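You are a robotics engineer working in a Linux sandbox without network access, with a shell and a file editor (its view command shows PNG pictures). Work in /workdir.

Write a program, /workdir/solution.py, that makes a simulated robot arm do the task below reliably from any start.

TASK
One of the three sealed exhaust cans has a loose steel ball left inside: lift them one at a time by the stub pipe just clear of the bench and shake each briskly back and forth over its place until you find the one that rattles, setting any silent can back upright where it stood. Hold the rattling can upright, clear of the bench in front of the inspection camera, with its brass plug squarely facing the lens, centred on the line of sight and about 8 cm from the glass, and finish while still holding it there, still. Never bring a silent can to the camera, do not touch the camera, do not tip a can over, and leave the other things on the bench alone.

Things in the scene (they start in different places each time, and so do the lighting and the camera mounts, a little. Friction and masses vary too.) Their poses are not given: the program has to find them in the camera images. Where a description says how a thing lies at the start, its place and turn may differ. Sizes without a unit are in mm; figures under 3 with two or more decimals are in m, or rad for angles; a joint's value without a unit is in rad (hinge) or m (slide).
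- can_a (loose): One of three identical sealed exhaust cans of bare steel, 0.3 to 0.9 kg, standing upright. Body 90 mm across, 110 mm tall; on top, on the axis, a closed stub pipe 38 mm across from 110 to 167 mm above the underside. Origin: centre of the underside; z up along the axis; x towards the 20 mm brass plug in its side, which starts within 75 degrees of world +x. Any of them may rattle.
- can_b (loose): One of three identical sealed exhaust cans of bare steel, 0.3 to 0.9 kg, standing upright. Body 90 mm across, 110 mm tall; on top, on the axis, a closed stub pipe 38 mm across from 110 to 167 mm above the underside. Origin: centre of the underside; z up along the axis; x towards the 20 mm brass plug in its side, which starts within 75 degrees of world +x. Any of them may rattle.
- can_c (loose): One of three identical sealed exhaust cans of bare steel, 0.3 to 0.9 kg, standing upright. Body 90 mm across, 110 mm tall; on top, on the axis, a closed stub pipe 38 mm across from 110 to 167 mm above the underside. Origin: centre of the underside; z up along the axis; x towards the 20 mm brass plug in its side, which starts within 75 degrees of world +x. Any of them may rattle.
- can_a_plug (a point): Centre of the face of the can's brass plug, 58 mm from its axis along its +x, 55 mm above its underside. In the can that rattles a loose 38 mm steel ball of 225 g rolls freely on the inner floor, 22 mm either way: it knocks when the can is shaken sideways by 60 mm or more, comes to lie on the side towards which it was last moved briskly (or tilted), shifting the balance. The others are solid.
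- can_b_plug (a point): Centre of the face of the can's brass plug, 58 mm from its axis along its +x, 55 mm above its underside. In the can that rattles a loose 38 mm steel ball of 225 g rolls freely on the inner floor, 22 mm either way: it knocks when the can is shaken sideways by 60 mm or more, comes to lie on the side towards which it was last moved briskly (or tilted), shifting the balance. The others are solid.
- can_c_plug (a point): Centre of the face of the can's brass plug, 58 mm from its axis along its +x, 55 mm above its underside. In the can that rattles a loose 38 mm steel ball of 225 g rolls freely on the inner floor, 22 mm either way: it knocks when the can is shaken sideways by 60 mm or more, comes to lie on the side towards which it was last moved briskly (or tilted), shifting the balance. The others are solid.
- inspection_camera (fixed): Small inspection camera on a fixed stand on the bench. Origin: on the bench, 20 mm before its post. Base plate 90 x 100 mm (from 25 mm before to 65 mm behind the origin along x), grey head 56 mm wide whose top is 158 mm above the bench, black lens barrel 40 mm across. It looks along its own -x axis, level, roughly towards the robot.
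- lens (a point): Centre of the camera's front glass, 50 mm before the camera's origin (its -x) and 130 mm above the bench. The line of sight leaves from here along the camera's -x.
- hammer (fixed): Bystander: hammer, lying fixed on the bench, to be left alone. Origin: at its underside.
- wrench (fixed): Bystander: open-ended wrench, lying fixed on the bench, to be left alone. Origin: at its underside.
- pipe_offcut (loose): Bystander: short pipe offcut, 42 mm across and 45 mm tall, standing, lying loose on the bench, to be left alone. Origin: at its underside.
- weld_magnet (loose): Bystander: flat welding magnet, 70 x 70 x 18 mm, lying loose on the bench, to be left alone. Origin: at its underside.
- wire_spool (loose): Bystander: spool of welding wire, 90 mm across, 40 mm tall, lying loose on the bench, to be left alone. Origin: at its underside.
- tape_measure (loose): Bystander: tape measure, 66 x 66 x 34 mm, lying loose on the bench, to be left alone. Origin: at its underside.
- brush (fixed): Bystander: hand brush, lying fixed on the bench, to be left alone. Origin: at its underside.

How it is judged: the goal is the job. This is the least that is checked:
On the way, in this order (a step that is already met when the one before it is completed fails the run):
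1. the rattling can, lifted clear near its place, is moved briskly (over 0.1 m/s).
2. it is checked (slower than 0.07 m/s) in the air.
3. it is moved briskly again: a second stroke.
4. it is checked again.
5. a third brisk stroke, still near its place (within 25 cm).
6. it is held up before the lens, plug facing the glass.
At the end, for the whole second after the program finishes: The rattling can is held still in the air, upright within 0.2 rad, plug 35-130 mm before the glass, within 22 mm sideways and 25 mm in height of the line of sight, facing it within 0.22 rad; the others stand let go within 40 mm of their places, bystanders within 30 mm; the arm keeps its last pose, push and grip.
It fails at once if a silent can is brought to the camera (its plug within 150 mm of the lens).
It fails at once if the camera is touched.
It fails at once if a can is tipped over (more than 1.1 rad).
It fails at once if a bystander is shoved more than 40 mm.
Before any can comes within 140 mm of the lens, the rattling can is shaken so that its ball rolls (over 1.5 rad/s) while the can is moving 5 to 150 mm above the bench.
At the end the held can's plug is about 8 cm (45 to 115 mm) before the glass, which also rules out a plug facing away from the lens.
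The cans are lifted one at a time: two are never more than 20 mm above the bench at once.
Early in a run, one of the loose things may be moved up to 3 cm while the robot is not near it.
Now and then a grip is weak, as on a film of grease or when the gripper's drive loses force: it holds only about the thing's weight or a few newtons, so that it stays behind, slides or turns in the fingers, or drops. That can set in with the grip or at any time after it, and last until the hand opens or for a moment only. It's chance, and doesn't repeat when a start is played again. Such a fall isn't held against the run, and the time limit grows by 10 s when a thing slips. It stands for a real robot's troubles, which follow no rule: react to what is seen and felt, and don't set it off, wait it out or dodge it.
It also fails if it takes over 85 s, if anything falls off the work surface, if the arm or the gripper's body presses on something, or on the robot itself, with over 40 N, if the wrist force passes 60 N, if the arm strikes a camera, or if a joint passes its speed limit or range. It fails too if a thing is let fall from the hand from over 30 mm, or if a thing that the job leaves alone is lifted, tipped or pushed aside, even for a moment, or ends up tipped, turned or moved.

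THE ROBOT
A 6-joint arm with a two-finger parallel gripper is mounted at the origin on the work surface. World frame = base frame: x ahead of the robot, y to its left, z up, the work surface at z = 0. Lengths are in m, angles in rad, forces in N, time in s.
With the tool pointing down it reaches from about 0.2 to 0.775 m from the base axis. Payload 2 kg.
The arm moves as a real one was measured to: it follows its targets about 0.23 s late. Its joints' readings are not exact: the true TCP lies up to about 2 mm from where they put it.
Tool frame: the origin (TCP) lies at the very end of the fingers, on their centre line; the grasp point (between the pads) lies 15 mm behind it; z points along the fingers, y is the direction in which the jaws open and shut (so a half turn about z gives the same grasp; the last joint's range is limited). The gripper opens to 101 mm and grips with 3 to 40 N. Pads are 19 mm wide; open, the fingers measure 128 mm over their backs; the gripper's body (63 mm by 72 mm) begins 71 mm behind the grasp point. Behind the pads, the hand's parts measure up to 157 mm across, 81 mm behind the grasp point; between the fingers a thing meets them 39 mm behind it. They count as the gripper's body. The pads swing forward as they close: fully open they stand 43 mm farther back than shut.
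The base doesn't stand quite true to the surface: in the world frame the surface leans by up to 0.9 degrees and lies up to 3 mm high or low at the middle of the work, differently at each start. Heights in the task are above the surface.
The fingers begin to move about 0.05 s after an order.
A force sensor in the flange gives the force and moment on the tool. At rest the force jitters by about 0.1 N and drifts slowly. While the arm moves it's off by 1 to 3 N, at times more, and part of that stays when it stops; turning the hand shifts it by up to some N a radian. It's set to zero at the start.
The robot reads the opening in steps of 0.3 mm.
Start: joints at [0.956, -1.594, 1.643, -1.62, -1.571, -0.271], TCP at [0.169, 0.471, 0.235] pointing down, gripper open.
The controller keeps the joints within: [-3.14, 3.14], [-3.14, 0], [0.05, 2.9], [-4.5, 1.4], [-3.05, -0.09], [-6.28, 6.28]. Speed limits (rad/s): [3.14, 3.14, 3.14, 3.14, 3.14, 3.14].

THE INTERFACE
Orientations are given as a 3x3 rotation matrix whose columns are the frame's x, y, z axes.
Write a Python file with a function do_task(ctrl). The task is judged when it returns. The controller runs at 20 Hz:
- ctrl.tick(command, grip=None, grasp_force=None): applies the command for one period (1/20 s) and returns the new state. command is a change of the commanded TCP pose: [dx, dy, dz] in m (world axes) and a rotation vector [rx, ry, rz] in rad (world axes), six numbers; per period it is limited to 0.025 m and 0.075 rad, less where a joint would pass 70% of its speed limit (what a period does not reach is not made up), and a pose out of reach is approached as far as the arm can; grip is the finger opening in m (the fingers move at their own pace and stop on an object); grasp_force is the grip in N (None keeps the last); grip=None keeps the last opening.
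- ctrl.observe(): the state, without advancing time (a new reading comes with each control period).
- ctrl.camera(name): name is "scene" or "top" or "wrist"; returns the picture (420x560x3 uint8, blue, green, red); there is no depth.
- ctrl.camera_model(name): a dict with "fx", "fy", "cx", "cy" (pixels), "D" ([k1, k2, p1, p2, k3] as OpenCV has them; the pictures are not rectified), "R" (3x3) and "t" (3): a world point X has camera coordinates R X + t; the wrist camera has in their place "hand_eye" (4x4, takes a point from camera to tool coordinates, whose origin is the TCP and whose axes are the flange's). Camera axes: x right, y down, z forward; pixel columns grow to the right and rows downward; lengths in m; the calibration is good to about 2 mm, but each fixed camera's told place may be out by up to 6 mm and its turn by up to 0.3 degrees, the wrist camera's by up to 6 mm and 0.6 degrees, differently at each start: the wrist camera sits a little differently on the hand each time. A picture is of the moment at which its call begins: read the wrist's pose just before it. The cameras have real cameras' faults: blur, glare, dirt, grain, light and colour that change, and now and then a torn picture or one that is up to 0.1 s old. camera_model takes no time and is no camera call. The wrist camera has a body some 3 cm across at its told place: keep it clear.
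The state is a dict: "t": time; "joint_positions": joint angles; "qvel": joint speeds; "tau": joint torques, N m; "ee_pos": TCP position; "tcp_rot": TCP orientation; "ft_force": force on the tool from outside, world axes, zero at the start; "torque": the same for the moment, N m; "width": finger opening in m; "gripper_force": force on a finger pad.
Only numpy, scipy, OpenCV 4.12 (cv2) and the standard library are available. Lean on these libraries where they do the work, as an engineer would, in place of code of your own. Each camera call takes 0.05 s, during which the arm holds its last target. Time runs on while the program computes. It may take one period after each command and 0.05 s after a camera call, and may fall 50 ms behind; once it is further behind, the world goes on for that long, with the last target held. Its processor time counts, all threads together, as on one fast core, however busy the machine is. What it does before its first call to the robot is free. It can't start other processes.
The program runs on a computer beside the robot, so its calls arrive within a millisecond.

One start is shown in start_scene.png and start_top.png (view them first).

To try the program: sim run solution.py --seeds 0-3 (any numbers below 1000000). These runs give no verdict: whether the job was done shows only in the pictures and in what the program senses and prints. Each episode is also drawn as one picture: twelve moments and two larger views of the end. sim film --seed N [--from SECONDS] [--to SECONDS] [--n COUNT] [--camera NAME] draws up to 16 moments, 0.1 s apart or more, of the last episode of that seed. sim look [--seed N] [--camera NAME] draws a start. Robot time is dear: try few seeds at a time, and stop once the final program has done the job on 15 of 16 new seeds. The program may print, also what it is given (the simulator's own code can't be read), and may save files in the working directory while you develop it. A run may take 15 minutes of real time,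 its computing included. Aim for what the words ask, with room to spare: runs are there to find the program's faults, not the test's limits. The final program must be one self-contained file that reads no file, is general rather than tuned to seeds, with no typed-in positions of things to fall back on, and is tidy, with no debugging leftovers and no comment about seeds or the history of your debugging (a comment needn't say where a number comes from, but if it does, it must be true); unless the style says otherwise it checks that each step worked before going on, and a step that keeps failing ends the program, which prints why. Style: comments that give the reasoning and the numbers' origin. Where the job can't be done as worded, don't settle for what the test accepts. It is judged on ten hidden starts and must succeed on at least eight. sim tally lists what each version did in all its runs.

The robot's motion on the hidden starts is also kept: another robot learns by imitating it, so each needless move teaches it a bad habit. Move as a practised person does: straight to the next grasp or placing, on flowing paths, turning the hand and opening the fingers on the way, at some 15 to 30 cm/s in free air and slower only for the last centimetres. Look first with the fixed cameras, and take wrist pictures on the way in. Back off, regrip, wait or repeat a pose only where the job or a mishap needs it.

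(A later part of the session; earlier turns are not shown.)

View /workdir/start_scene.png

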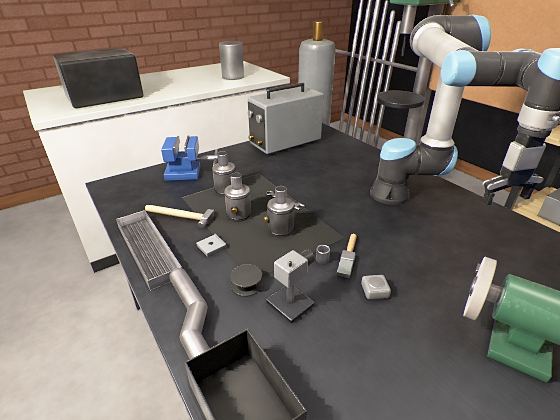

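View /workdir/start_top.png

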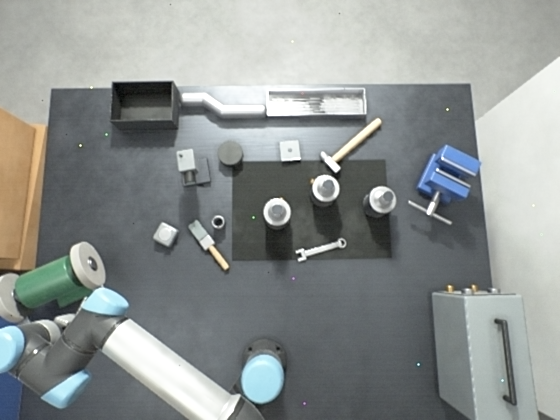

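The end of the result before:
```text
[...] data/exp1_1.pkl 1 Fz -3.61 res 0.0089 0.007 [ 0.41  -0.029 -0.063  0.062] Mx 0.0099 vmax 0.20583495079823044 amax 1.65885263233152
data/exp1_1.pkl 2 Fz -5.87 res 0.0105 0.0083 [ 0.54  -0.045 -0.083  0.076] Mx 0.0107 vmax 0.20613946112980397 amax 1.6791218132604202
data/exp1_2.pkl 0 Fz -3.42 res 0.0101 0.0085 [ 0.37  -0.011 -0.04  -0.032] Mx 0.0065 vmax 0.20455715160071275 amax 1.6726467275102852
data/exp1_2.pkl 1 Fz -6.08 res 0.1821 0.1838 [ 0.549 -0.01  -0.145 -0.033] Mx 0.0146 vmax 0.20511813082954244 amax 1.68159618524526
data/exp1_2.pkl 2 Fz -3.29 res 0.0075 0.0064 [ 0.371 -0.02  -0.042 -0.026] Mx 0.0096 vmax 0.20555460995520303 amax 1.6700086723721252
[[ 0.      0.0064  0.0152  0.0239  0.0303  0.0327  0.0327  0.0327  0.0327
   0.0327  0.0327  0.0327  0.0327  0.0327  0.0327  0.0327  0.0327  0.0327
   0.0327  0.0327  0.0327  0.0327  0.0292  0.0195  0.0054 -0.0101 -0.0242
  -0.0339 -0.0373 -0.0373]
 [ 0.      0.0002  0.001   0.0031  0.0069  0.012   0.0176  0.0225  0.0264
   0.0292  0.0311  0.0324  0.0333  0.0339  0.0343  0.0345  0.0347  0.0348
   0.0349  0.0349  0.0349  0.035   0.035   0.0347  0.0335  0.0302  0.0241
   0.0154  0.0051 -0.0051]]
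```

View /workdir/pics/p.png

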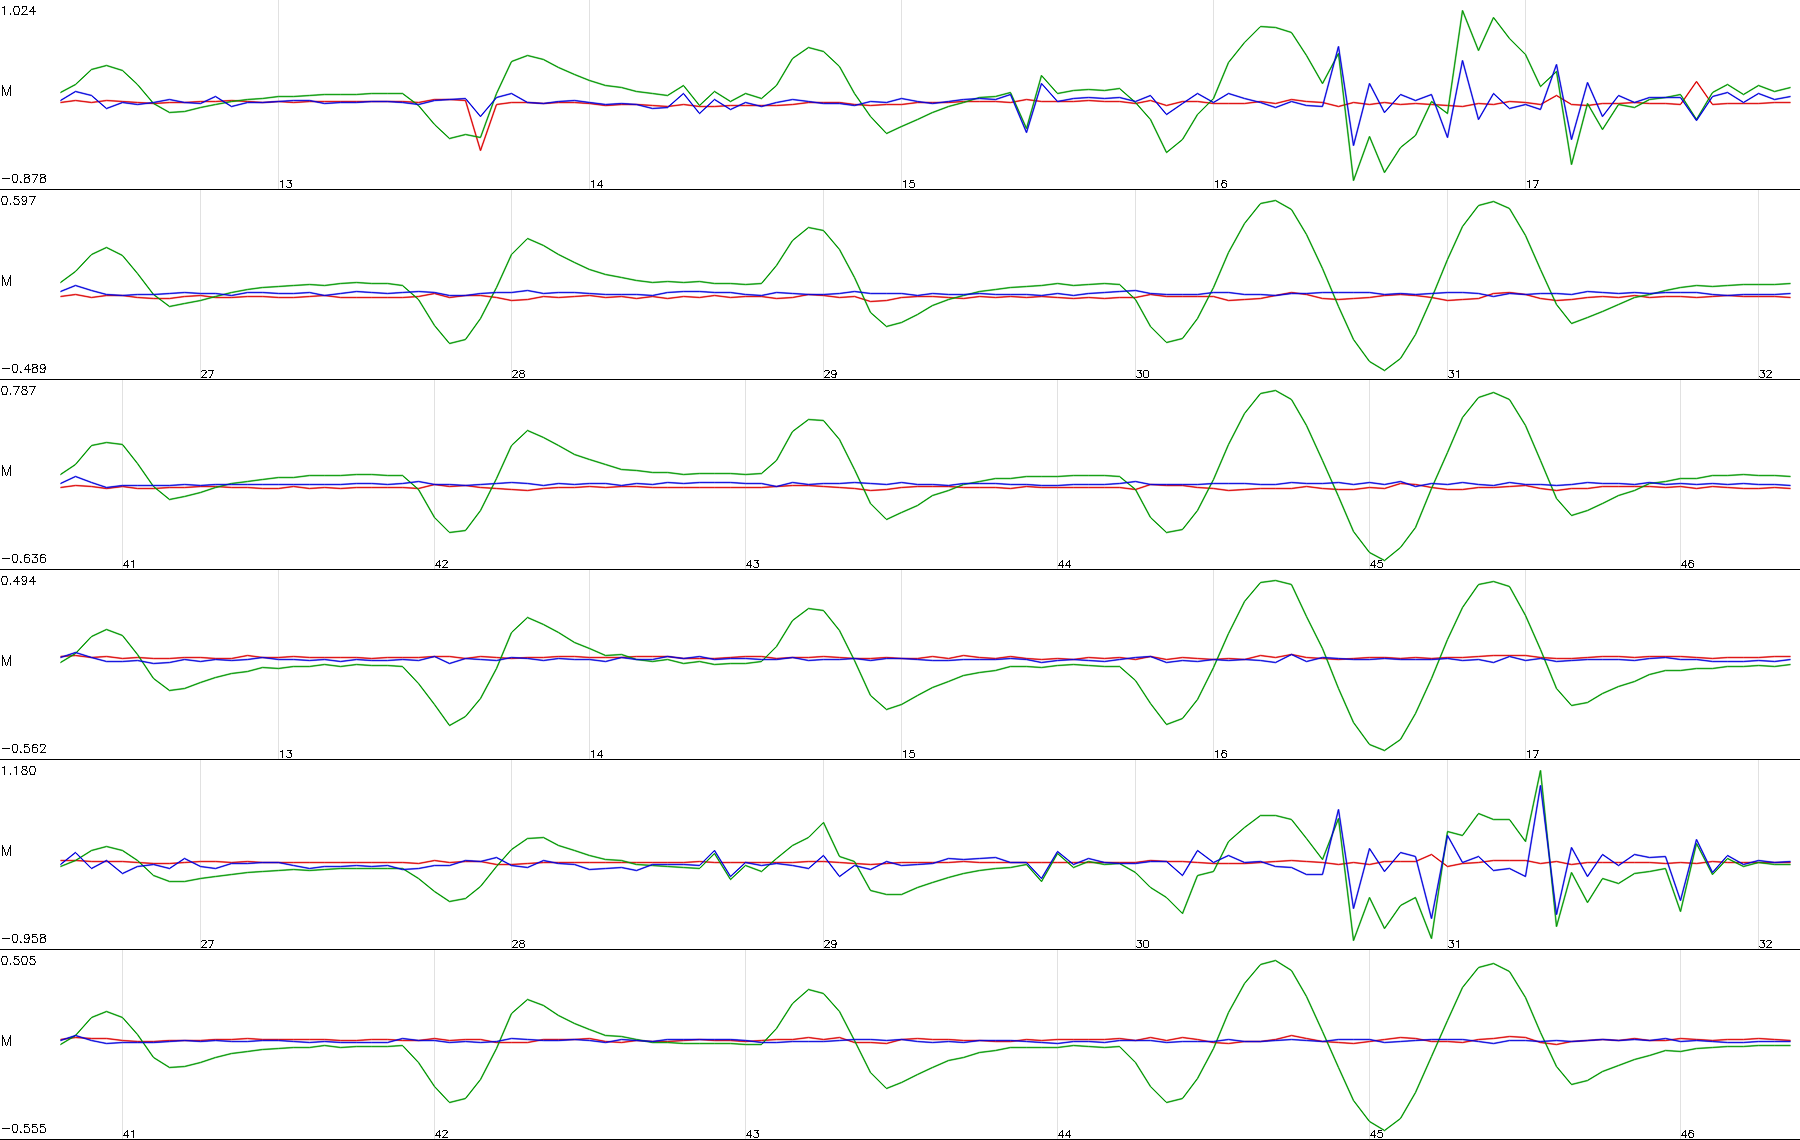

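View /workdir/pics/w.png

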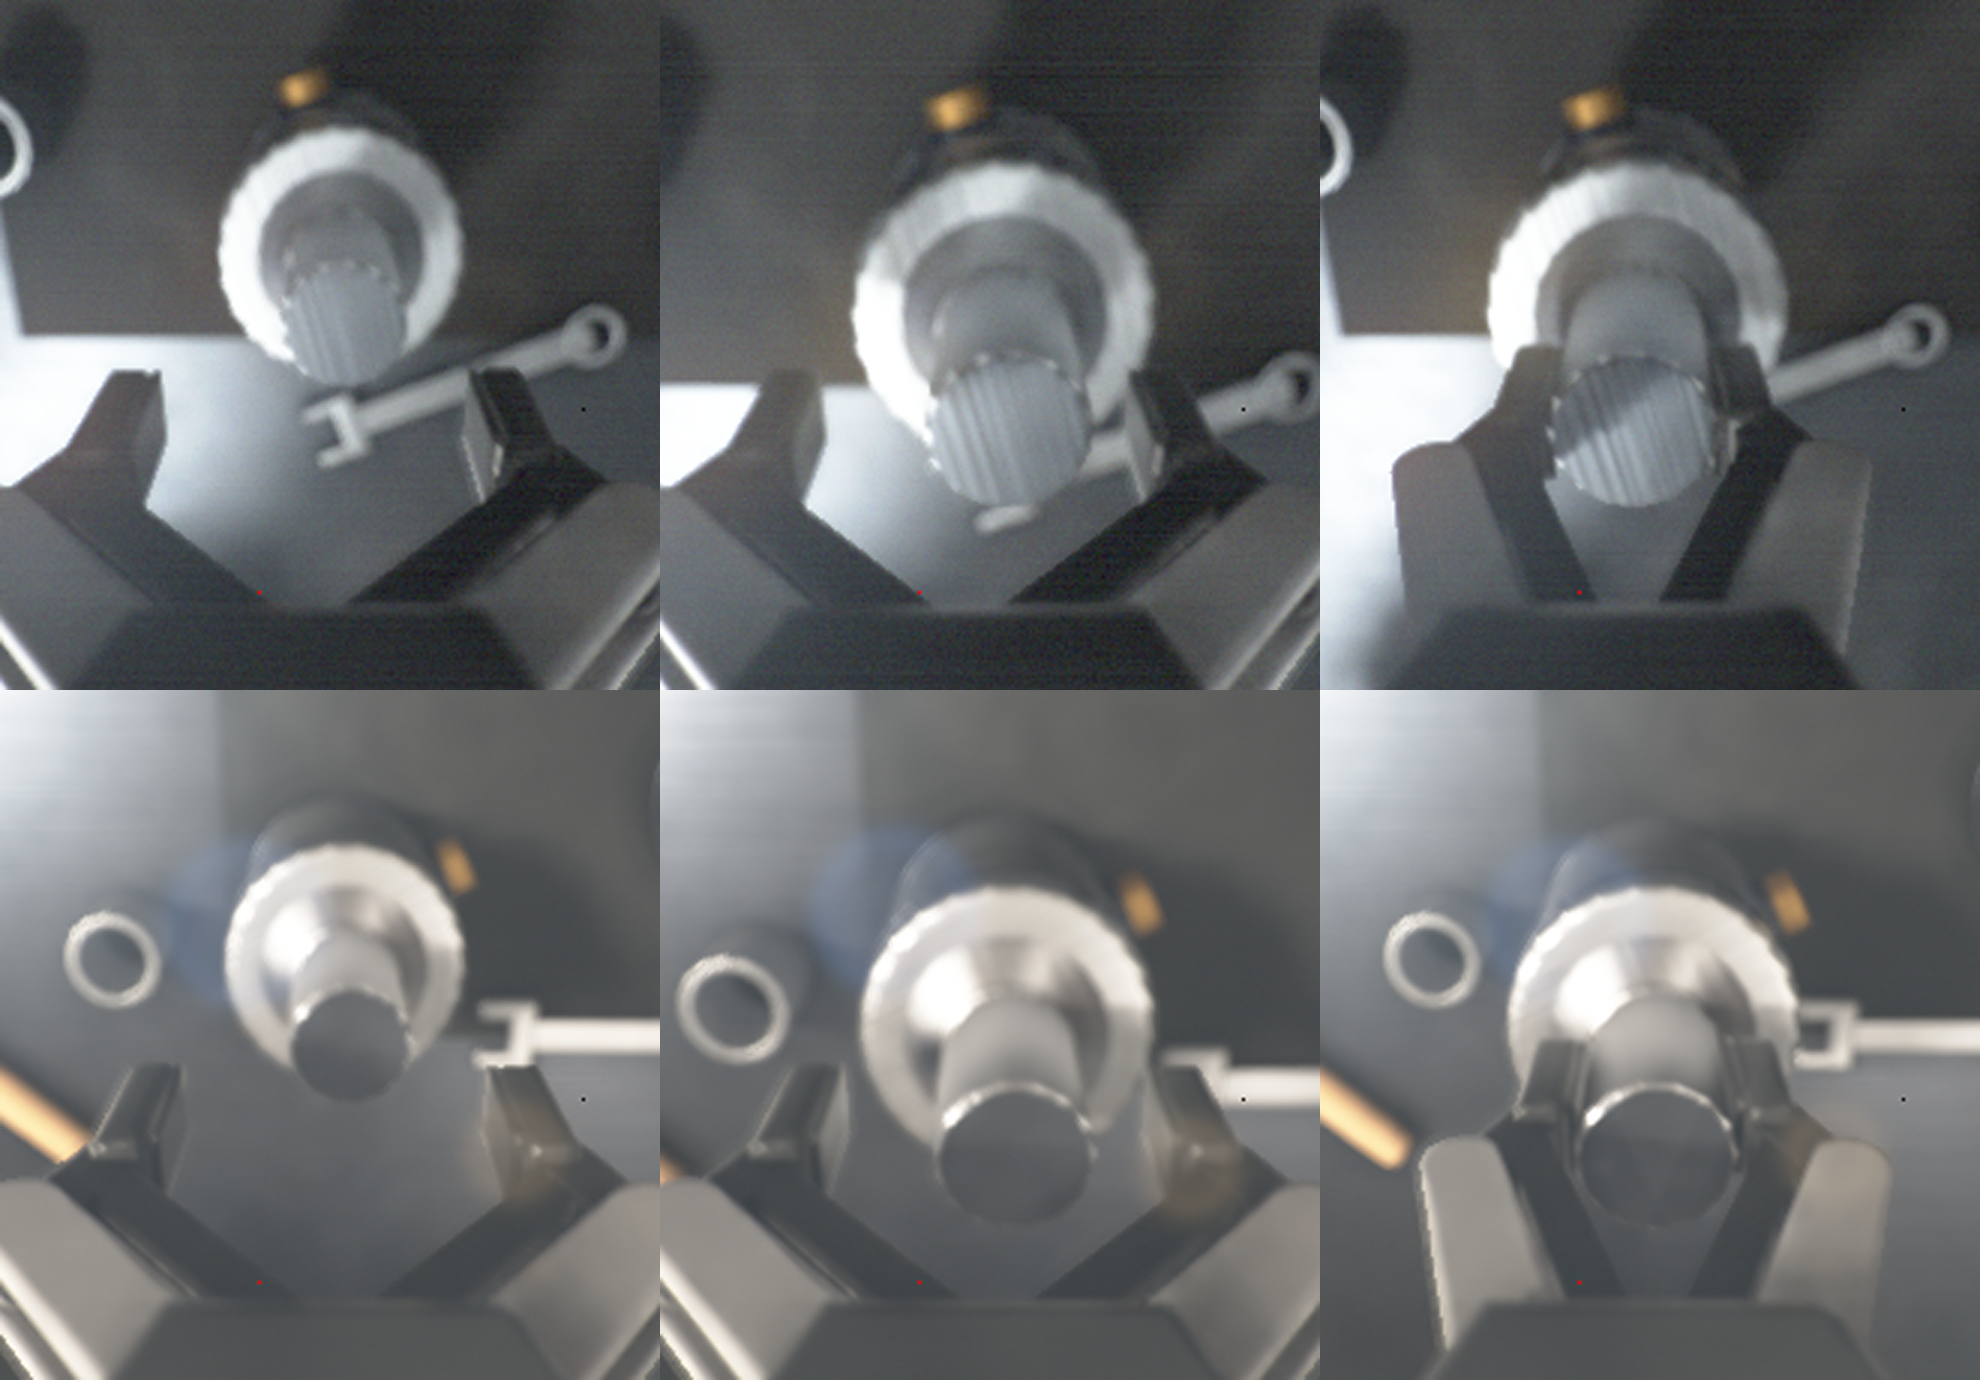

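```bash
cd /workdir; cat > dev/per.py <<'E'
import numpy as np, cv2
from scipy import ndimage
class View:
    def __init__(s, pics, m, R=None, t=None, blur=0.8):
        s.bgr = np.mean(pics,0,dtype=np.float32)
        s.f=np.array([m['fx'],m['fy']]); s.c=np.array([m['cx'],m['cy']]); s.D=m['D']
        s.R = m['R'] if R is None else R; s.t = m['t'] if t is None else t
        s.eye=-s.R.T@s.t
        s.grey=cv2.GaussianBlur(np.sqrt(cv2.cvtColor(s.bgr,cv2.COLOR_BGR2GRAY)+5),(0,0),blur)
        gx=cv2.Sobel(s.grey,-1,1,0);gy=cv2.Sobel(s.grey,-1,0,1);mag=cv2.magnitude(gx,gy)
        n=mag+1.5+2*np.median(mag[::4,::4])
        s.grad=cv2.merge([gx/n,gy/n])
    def px(s,P):
        q=P@s.R.T+s.t; xy=q[...,:2]/q[...,2:]
        if s.D.any():
            r=(xy**2).sum(-1,keepdims=True); xy=xy*(1+r*(s.D[0]+r*s.D[1]))
        return (xy*s.f+s.c).astype(np.float32)
    def score(s,P,T,shifts):
        n=s.px(P+1e-3*T)-s.px(P); n=n[:,::-1]*np.float32([1,-1]); n/=np.linalg.norm(n,axis=1,keepdims=True)+1e-9
        g=cv2.remap(s.grad,s.px(P+shifts[:,None]),None,cv2.INTER_LINEAR)
        return (np.abs(g[...,0]*n[:,0]+g[...,1]*n[:,1])-.5*np.abs(g[...,0]*n[:,1]-g[...,1]*n[:,0])).mean(1)
def wrist_view(pic,m,st):
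    T=np.eye(4);T[:3,:3]=st['tcp_rot'];T[:3,3]=st['ee_pos'];C=np.linalg.inv(T@m['hand_eye'])
    return View([pic],m,C[:3,:3],C[:3,3],1.0)
def circle(r,z,n,a0=0,a1=2*np.pi):
    a=np.linspace(a0,a1,n,endpoint=False); return np.c_[r*np.cos(a),r*np.sin(a),a*0+z],np.c_[-np.sin(a),np.cos(a),a*0]
def line(a,b,n):
    a=np.array(a,float);b=np.array(b,float);u=(np.arange(n)+.5)[:,None]/n; return a+(b-a)*u,np.tile((b-a)/np.linalg.norm(b-a),(n,1))
def join(p): return np.vstack([a for a,_ in p]),np.vstack([b for _,b in p])
def grid(h,st,hz=0):
    a=np.arange(-h,h+1e-9,st); z=np.arange(-hz,hz+1e-9,st); return np.stack(np.meshgrid(a,a,z,indexing='ij'),-1).reshape(-1,3)
E
cat > dev/g1.py <<'E'
import pickle;from per import *
from scipy.optimize import minimize
# radial edge profile of the can from several wrist views
for f in (1,2):
  L=pickle.load(open('data/exp1_%d.pkl'%f,'rb'))
  for k in range(3):
    V=[(wrist_view(p[3],L['m']['wrist'],p[2]),p[2]) for p in L['pics'] if p[1] in('hover%d'%k,'low%d'%k,'at%d'%k)]
    c=V[0][1]['ee_pos']*[1,1,0];out=[]
    for r,z in((.045,.105),(.031,.112),(.019,.167)):
        def sc(q,sh): 
            P,T=circle(q[3],q[2],90,-2.4,2.4); return sum(v.score(P+c+[q[0],q[1],0],T,sh) for v,_ in V)/3
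        if not out: G=grid(.012,.001);b=G[sc([0,0,z,r],G).argmax()]
        o=minimize(lambda q:-sc(q/1000,np.zeros((1,3)))[0],np.array([b[0],b[1],z,r])*1000,method='Nelder-Mead',options={'initial_simplex':np.array([b[0],b[1],z,r])*1000+np.r_[np.zeros((1,4)),np.eye(4)*1.5]})
        out.append(np.r_[o.x.round(1),round(-o.fun,2)])
    print(f,k,*out)
ims=[]
for s in (1,2,3,8,17,22,7,15):
    d=pickle.load(open(f'data/still_{s}.pkl','rb'));im=np.mean(d['scene'],0).astype(np.uint8)
    ims.append(cv2.resize(im[240:365,260:410],None,fx=3.2,fy=3.2,interpolation=cv2.INTER_CUBIC))
cv2.imwrite('pics/z.png',np.vstack([np.hstack(ims[:4]),np.hstack(ims[4:])]))
ims=[pickle.load(open(f'data/still_{s}.pkl','rb'))['wrist'][0] for s in range(24)]
cv2.imwrite('pics/w.png',np.vstack([np.hstack([cv2.resize(i,None,fx=.6,fy=.6,interpolation=cv2.INTER_AREA) for i in ims[j:j+6]]) for j in range(0,24,6)]))
E
python3 dev/g1.py
```

View /workdir/pics/z.png

View /workdir/pics/w.png

```text
1 0 [  0.8   -4.1  106.1   45.     0.74] [  2.9   -4.5  111.6   30.3    0.65] [  4.3   -5.3  167.1   17.7    0.31]
1 1 [  1.1   -4.8  105.8   45.     0.69] [  2.    -4.6  111.5   31.1    0.55] [  2.7   -4.9  168.5   16.9    0.49]
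1 2 [ -0.    -5.   106.    44.9    0.67] [  1.2   -5.4  111.7   31.3    0.53] [  1.9   -6.2  167.4   17.1    0.51]
2 0 [ -7.1   -5.3  105.1   44.5    0.75] [ -5.5   -5.2  110.7   31.1    0.47] [ -7.    -4.2  167.3   18.1    0.38]
2 1 [ -5.7   -4.   105.4   44.3    0.78] [ -4.5   -3.7  110.    31.1    0.51] [ -3.7   -4.5  169.1   16.     0.59]
2 2 [ -6.2   -3.7  104.9   43.9    0.76] [ -4.8   -3.3  111.1   30.2    0.49] [ -4.7   -4.6  168.    16.3    0.44]
```

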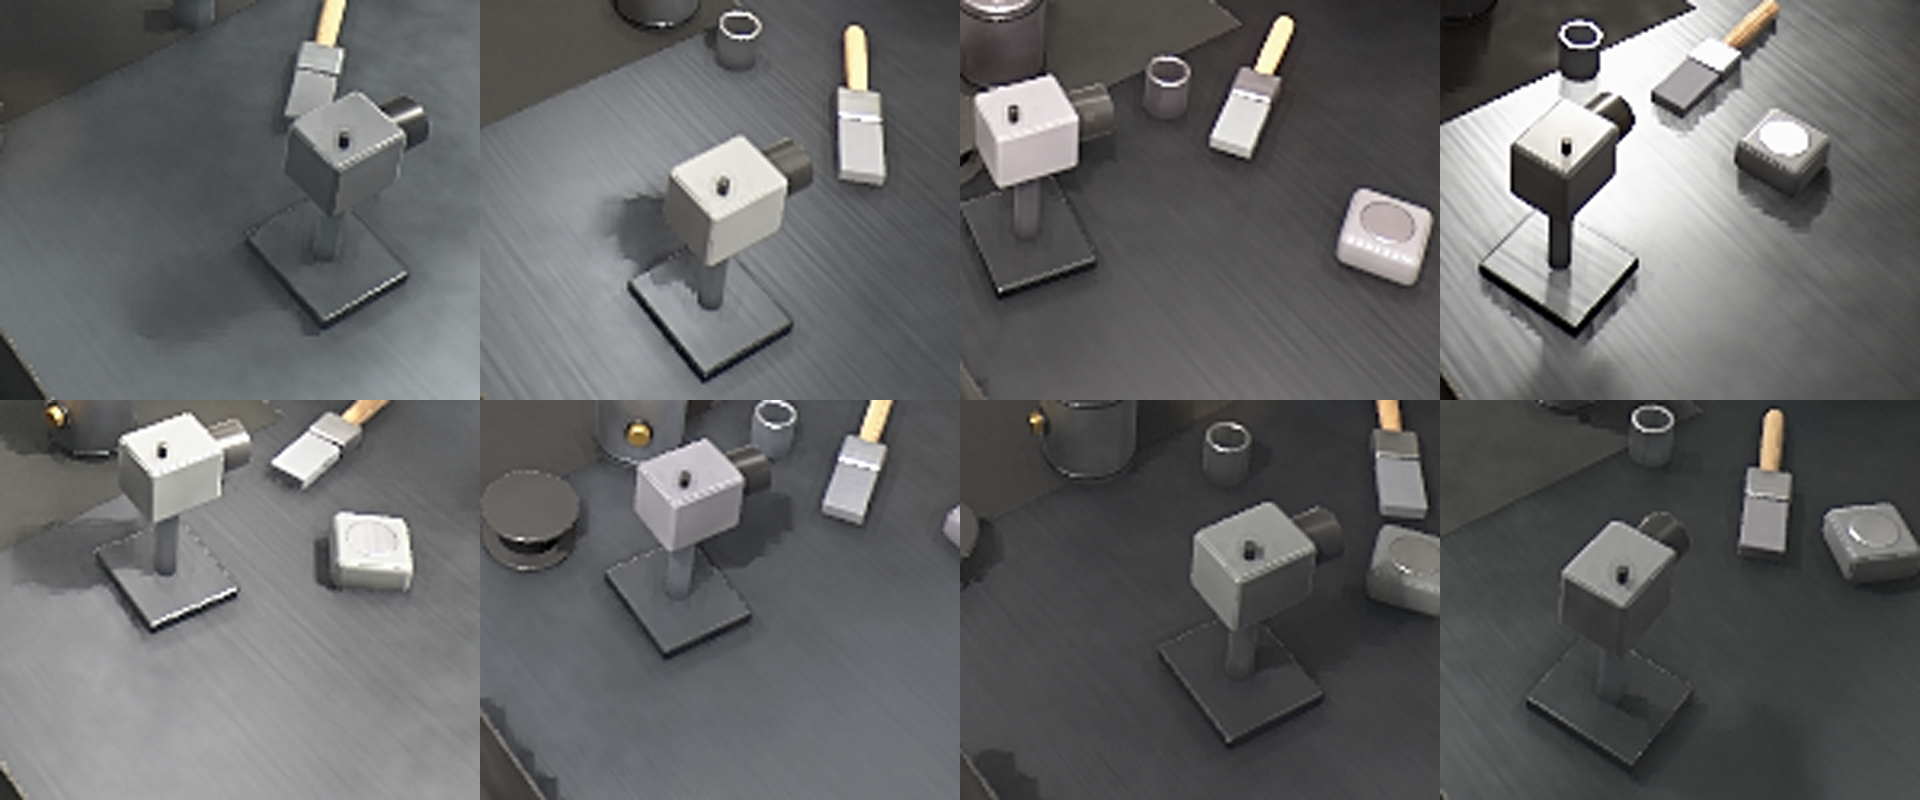

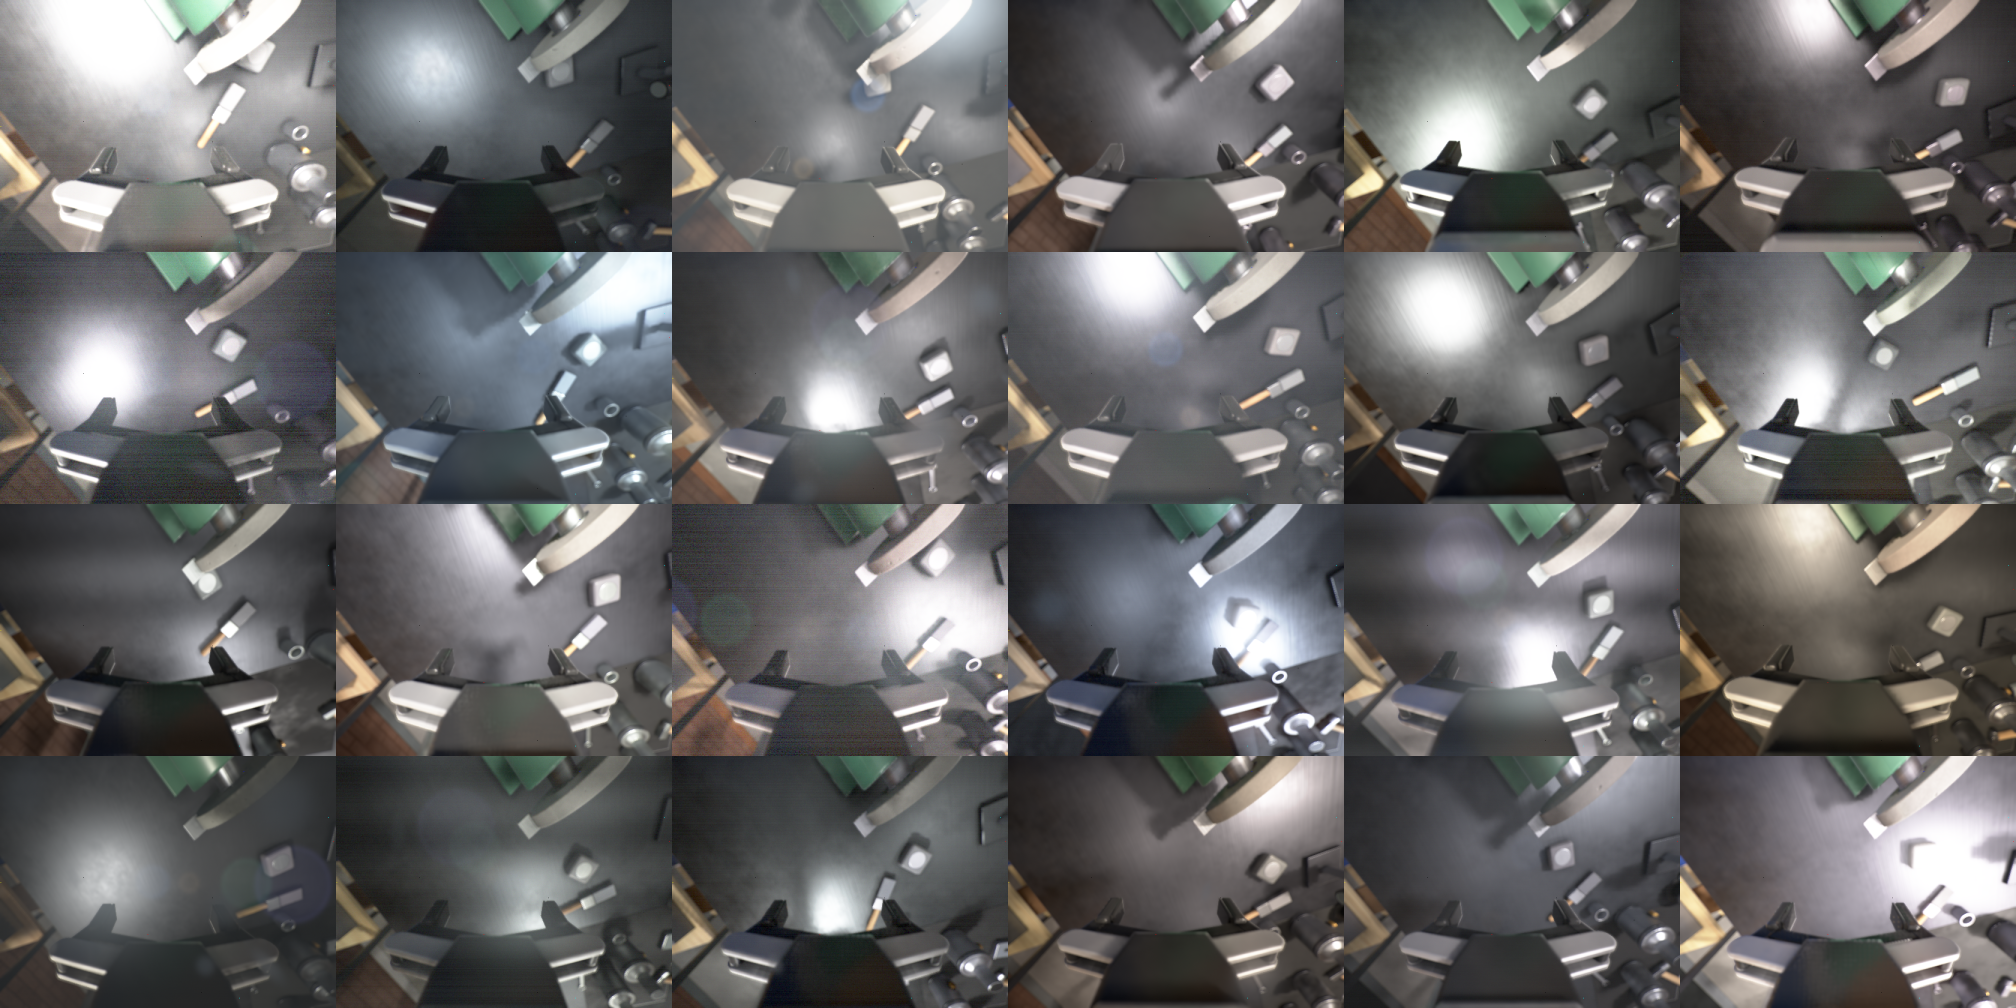

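```bash
cd /workdir; cat > dev/g2.py <<'E'
import pickle,time;from per import *
from scipy.optimize import minimize
D=[pickle.load(open(f'data/still_{s}.pkl','rb')) for s in range(24)]
def rz(a): return np.array([[np.cos(a),-np.sin(a),0],[np.sin(a),np.cos(a),0],[0,0,1]])
def cam_model(eye,q):
    x0,x1,zb,zp,hw=q; zt=.158
    p=[line([x0,-hw,zt],[x1,-hw,zt],10),line([x0,hw,zt],[x1,hw,zt],10),line([x0,-hw,zt],[x0,hw,zt],8),line([x1,-hw,zt],[x1,hw,zt],8)]
    sy=np.sign(eye[1]); xe=x1 if eye[0]>0 else x0; xo=x0+x1-xe
    p+=[line([x0,sy*hw,zb],[x1,sy*hw,zb],8)]
    if eye[0]>0: p+=[line([xe,-hw,zb],[xe,hw,zb],8),line([xe,-sy*hw,zb],[xe,-sy*hw,zt],6),line([xo,sy*hw,zb],[xo,sy*hw,zt],6)]
    u=np.array([0,-(eye[2]-.13),eye[1]]);u=u/np.linalg.norm(u)*.02
    for s in(1,-1): p.append(line(np.r_[-.05,0,.13]+s*u,np.r_[x0-.005,0,.13]+s*u,4))
    p+=[line([-.025,sy*.05,zp],[.065,sy*.05,zp],12)]
    if eye[0]>0: p+=[line([.065,-.05,zp],[.065,.05,zp],12),line([.02,-sy*.05,zp],[.065,-sy*.05,zp],6),line([-.025,0,zp],[-.025,sy*.05,zp],6)]
    else: p+=[line([-.025,-.05,zp],[-.025,.05,zp],10)]
    return join(p)
def sc(v,c,a,q,G):
    R=rz(a);P,T=cam_model(R.T@(v.eye-c),q);return v.score(P@R.T+c,T@R.T,G)
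q=np.array([-.018,.05,.104,.006,.028]);V=[];poses=[]
for d in D:
    vs=[View(d[n],d[n+'_m']) for n in('top','scene')];V.append(vs)
    G=grid(.13,.004);c=np.array([.6,.3,0]);best=(-1,)
    for a in np.arange(-.4,.7,.1):
        s=sum(ndimage.maximum_filter(sc(v,c,a,q,G).reshape(66,66),3) for v in vs).ravel()
        if s.max()>best[0]: best=(s.max(),c+G[s.argmax()],a)
    poses.append([np.r_[best[1][:2],best[2]]]*2)
Z=np.zeros((1,3))
for it in range(3):
    for vs,ps in zip(V,poses):
        for k,v in enumerate(vs):
            G=grid(.01 if it==0 else .003,.001 if it==0 else .0005);c=np.r_[ps[k][:2],0];r=[(s.max(),*(c+G[s.argmax()])[:2],a) for a in ps[k][2]+np.arange(-.1,.11,.015) for s in [sc(v,c,a,q,G)]]
            ps[k]=np.array(max(r)[1:])
    f=lambda q:-np.mean([sc(v,np.r_[p[:2],0],p[2],q/1000,Z) for vs,ps in zip(V,poses) for v,p in zip(vs,ps)])
    o=minimize(f,q*1000,method='Powell',options={'xtol':.1,'maxiter':2});q=o.x/1000;print(o.x,o.fun)
ims=[]
for i,(vs,ps) in enumerate(zip(V,poses)):
    print(i,ps[0].round(3),((ps[1]-ps[0])*1000).round(1),[sc(v,np.r_[p[:2],0],p[2],q,Z).round(2) for v,p in zip(vs,ps)])
    for v,p in zip(vs,ps):
        c=np.r_[p[:2],0];R=rz(p[2]);P,T=cam_model(R.T@(v.eye-c),q);uv=v.px(P@R.T+c);o=uv.mean(0).astype(int)-40
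        im=cv2.resize(v.bgr[o[1]:o[1]+80,o[0]:o[0]+80].astype(np.uint8),None,fx=3,fy=3,interpolation=cv2.INTER_CUBIC)
        for u in (uv-o+.5)*3: cv2.circle(im,tuple(u.astype(int)),1,(0,0,255),-1)
        ims.append(im)
cv2.imwrite('pics/z.png',np.vstack([np.hstack(ims[j:j+8]) for j in range(0,48,8)]))
# fingers
gm=[cv2.magnitude(*cv2.split(View(d['wrist'],D[0]['top_m']).grad)) for d in D]
ref=gm[1];
for it in range(3):
    al=[];sh=[]
    for g,d in zip(gm,D):
        r=cv2.matchTemplate(g[205:315,110:430],ref[230:290,135:405],cv2.TM_CCOEFF);y,x=np.unravel_index(r.argmax(),r.shape);sh.append((x-25,y-25))
    sh=np.array(sh,float);mean=sh.mean(0);sh-=mean
    W=lambda im,s:cv2.warpAffine(im,np.float32([[1,0,-s[0]],[0,1,-s[1]]]),(560,420))
    ref=np.mean([W(g,s) for g,s in zip(gm,sh)],0)
print(sh.round(1).T,sh.std(0))
im=np.mean([W(d['wrist'][0],s) for d,s in zip(D,sh)],0)
out=np.vstack([cv2.resize(x[220:340,60:480].astype(np.uint8),None,fx=4.5,fy=4.5,interpolation=cv2.INTER_CUBIC) for x in (np.clip(im*1.8,0,255),cv2.merge([ref*300]*3))])
for u in range(60,480,20): cv2.putText(out,str(u),(int((u-60+.5)*4.5),12),0,.4,(0,255,255));cv2.line(out,(int((u-60+.5)*4.5),0),(int((u-60+.5)*4.5),30),(0,255,255))
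cv2.imwrite('pics/w.png',out)
E
python3 dev/g2.py
```

View /workdir/pics/z.png

View /workdir/pics/w.png

```text
[-16.          49.76393203 104.96543415   7.0000437   26.93133413] -0.51980764
[-16.07539961  50.01640012 105.68791568   7.31551622  26.94067183] -0.5246116
[-15.91558297  50.15554089 105.83422138   7.74102752  26.78388648] -0.5254846
0 [ 0.596  0.395 -0.155] [ -9.5  -9.5 -15. ] [array([0.54], dtype=float32), array([0.46], dtype=float32)]
1 [ 0.525  0.398 -0.03 ] [15.5 -0.5  0. ] [array([0.54], dtype=float32), array([0.44], dtype=float32)]
2 [0.6   0.385 0.03 ] [-11.   -3.5 -45. ] [array([0.49], dtype=float32), array([0.56], dtype=float32)]
3 [ 0.675  0.231 -0.155] [  0.    3.5 -30. ] [array([0.46], dtype=float32), array([0.58], dtype=float32)]
4 [0.586 0.227 0.185] [-1.  -8.5 15. ] [array([0.56], dtype=float32), array([0.53], dtype=float32)]
5 [0.589 0.23  0.085] [-1.  -7.5 30. ] [array([0.54], dtype=float32), array([0.49], dtype=float32)]
6 [ 0.671  0.306 -0.115] [  5.   1. -15.] [array([0.48], dtype=float32), array([0.41], dtype=float32)]
7 [ 0.57   0.369 -0.1  ] [ -6.5  -2.5 -15. ] [array([0.59], dtype=float32), array([0.52], dtype=float32)]
8 [0.652 0.3   0.315] [  6.5   3.5 -15. ] [array([0.55], dtype=float32), array([0.63], dtype=float32)]
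9 [0.608 0.383 0.24 ] [-2.   5.5 -0. ] [array([0.52], dtype=float32), array([0.45], dtype=float32)]
10 [0.592 0.35  0.3  ] [  5.   -0.5 -30. ] [array([0.56], dtype=float32), array([0.55], dtype=float32)]
11 [ 0.579  0.374 -0.07 ] [ 12.    0.5 -15. ] [array([0.49], dtype=float32), array([0.62], dtype=float32)]
12 [0.648 0.39  0.185] [  2.   -1.5 -15. ] [array([0.58], dtype=float32), array([0.47], dtype=float32)]
13 [0.644 0.388 0.2  ] [-12.  -7.  30.] [array([0.42], dtype=float32), array([0.5], dtype=float32)]
14 [0.63  0.401 0.285] [3. 3. 0.] [array([0.59], dtype=float32), array([0.43], dtype=float32)]
15 [0.635 0.333 0.3  ] [-3.5  3.   0. ] [array([0.54], dtype=float32), array([0.5], dtype=float32)]
16 [0.648 0.237 0.315] [10.5 16.5  0. ] [array([0.55], dtype=float32), array([0.46], dtype=float32)]
17 [ 0.558  0.226 -0.1  ] [ 7.5 -9.  15. ] [array([0.55], dtype=float32), array([0.55], dtype=float32)]
18 [ 0.636  0.336 -0.115] [  1.   2. -15.] [array([0.55], dtype=float32), array([0.48], dtype=float32)]
19 [ 0.627  0.395 -0.115] [ -9.5  -8.  -30. ] [array([0.52], dtype=float32), array([0.6], dtype=float32)]
20 [0.587 0.387 0.1  ] [  2.   4. -45.] [array([0.57], dtype=float32), array([0.62], dtype=float32)]
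21 [0.569 0.269 0.015] [-5. -2. 45.] [array([0.5], dtype=float32), array([0.47], dtype=float32)]
22 [ 0.574  0.296 -0.04 ] [  4.  10. -60.] [array([0.49], dtype=float32), array([0.57], dtype=float32)]
23 [ 0.645  0.251 -0.17 ] [-5.   6.5 15. ] [array([0.59], dtype=float32), array([0.56], dtype=float32)]
[[  3.   -6.    1.    1.    2.    2.    2.   -2.   -3.    4.   -6.    3.
    0.    5.    3.   -8.   -1.   -2.    1.   -5.    1.    1.    2.    2. ]
 [  4.8   2.8   4.8  -1.2  -6.2 -10.2   0.8  -1.2   0.8  -2.2   1.8   4.8
   -3.2  -0.2   2.8  -1.2   4.8  -6.2   5.8  -0.2  -1.2  -4.2  -0.2   2.8]] [3.36650165 3.94405319]
```

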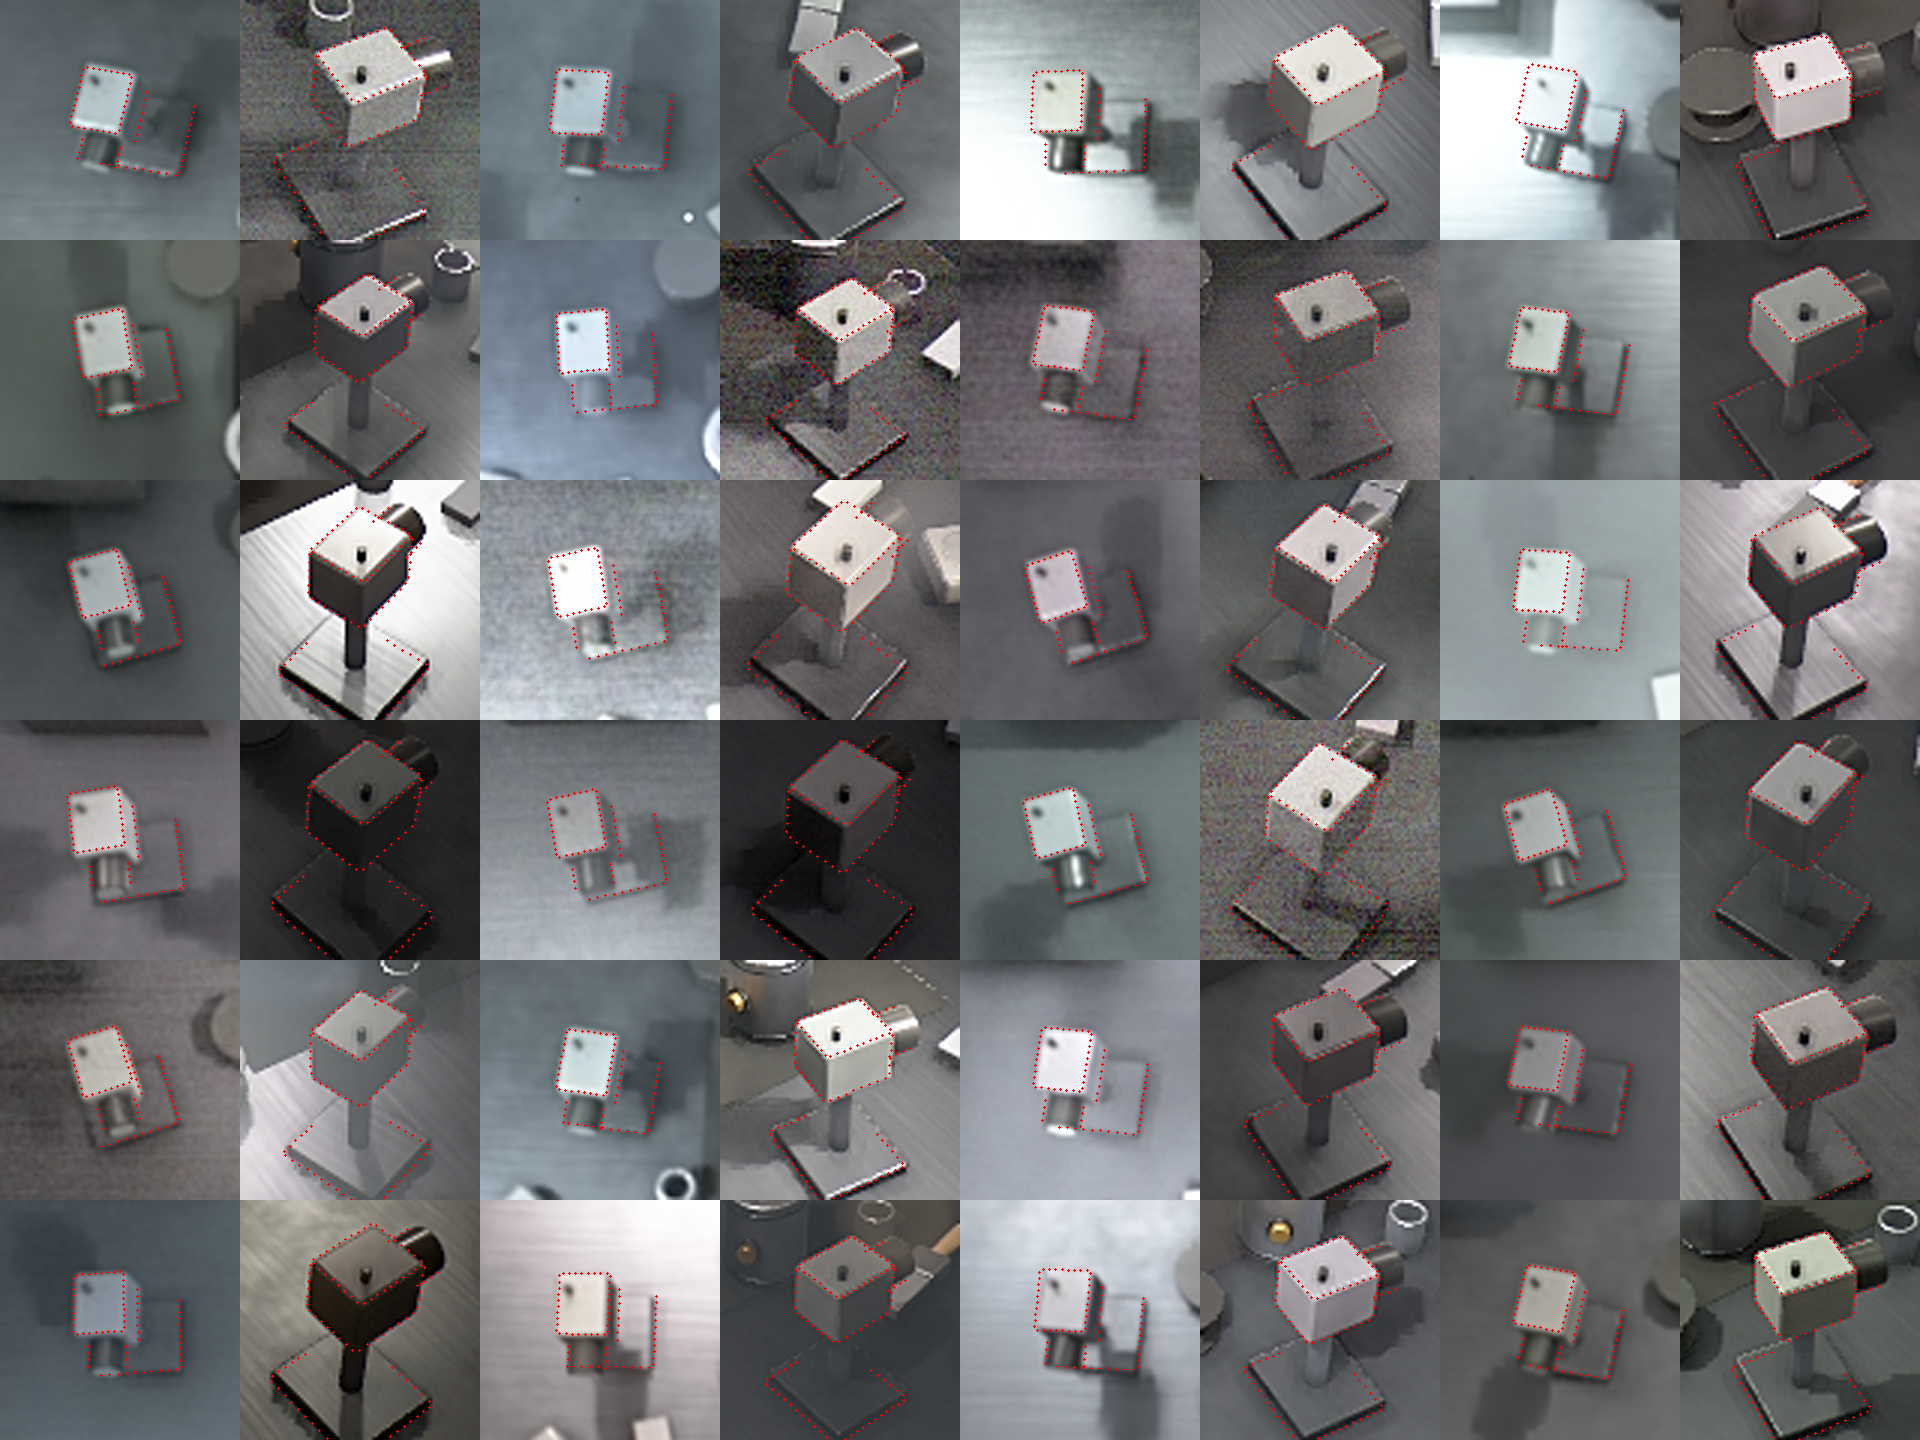

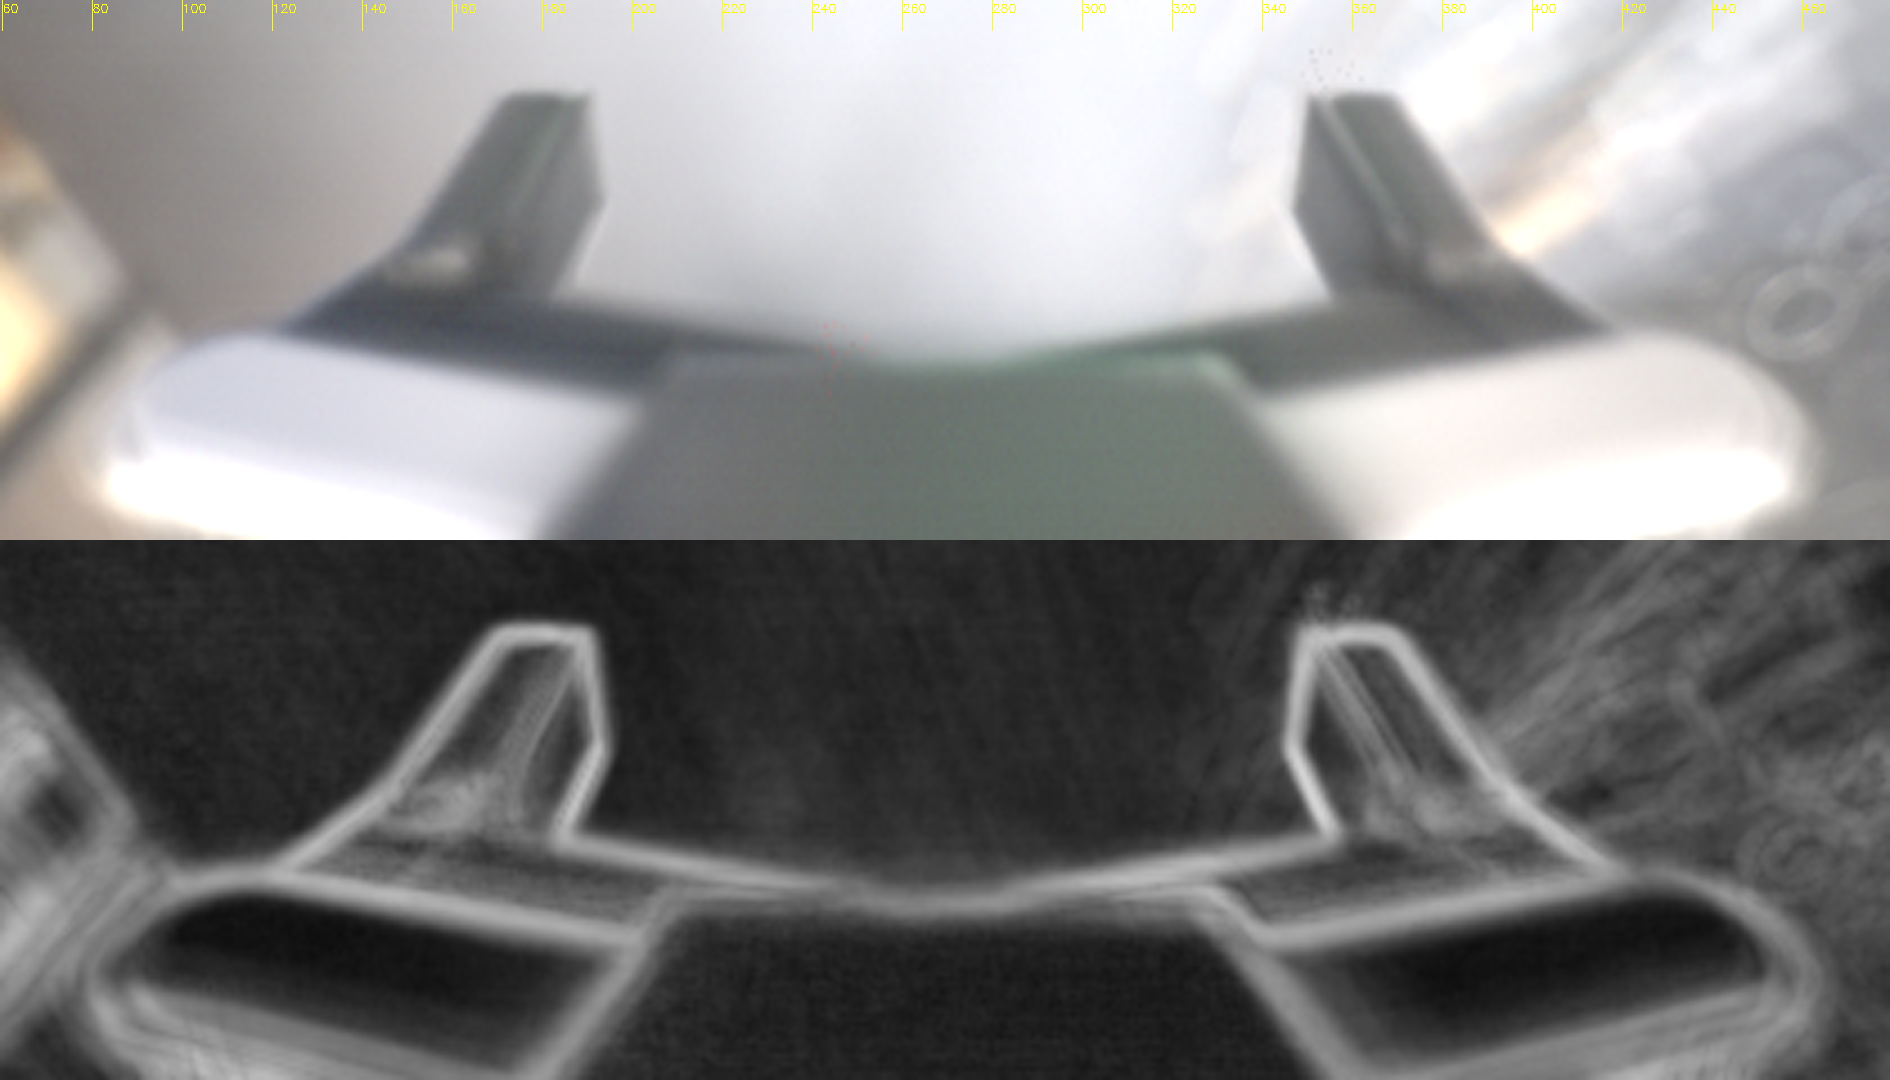

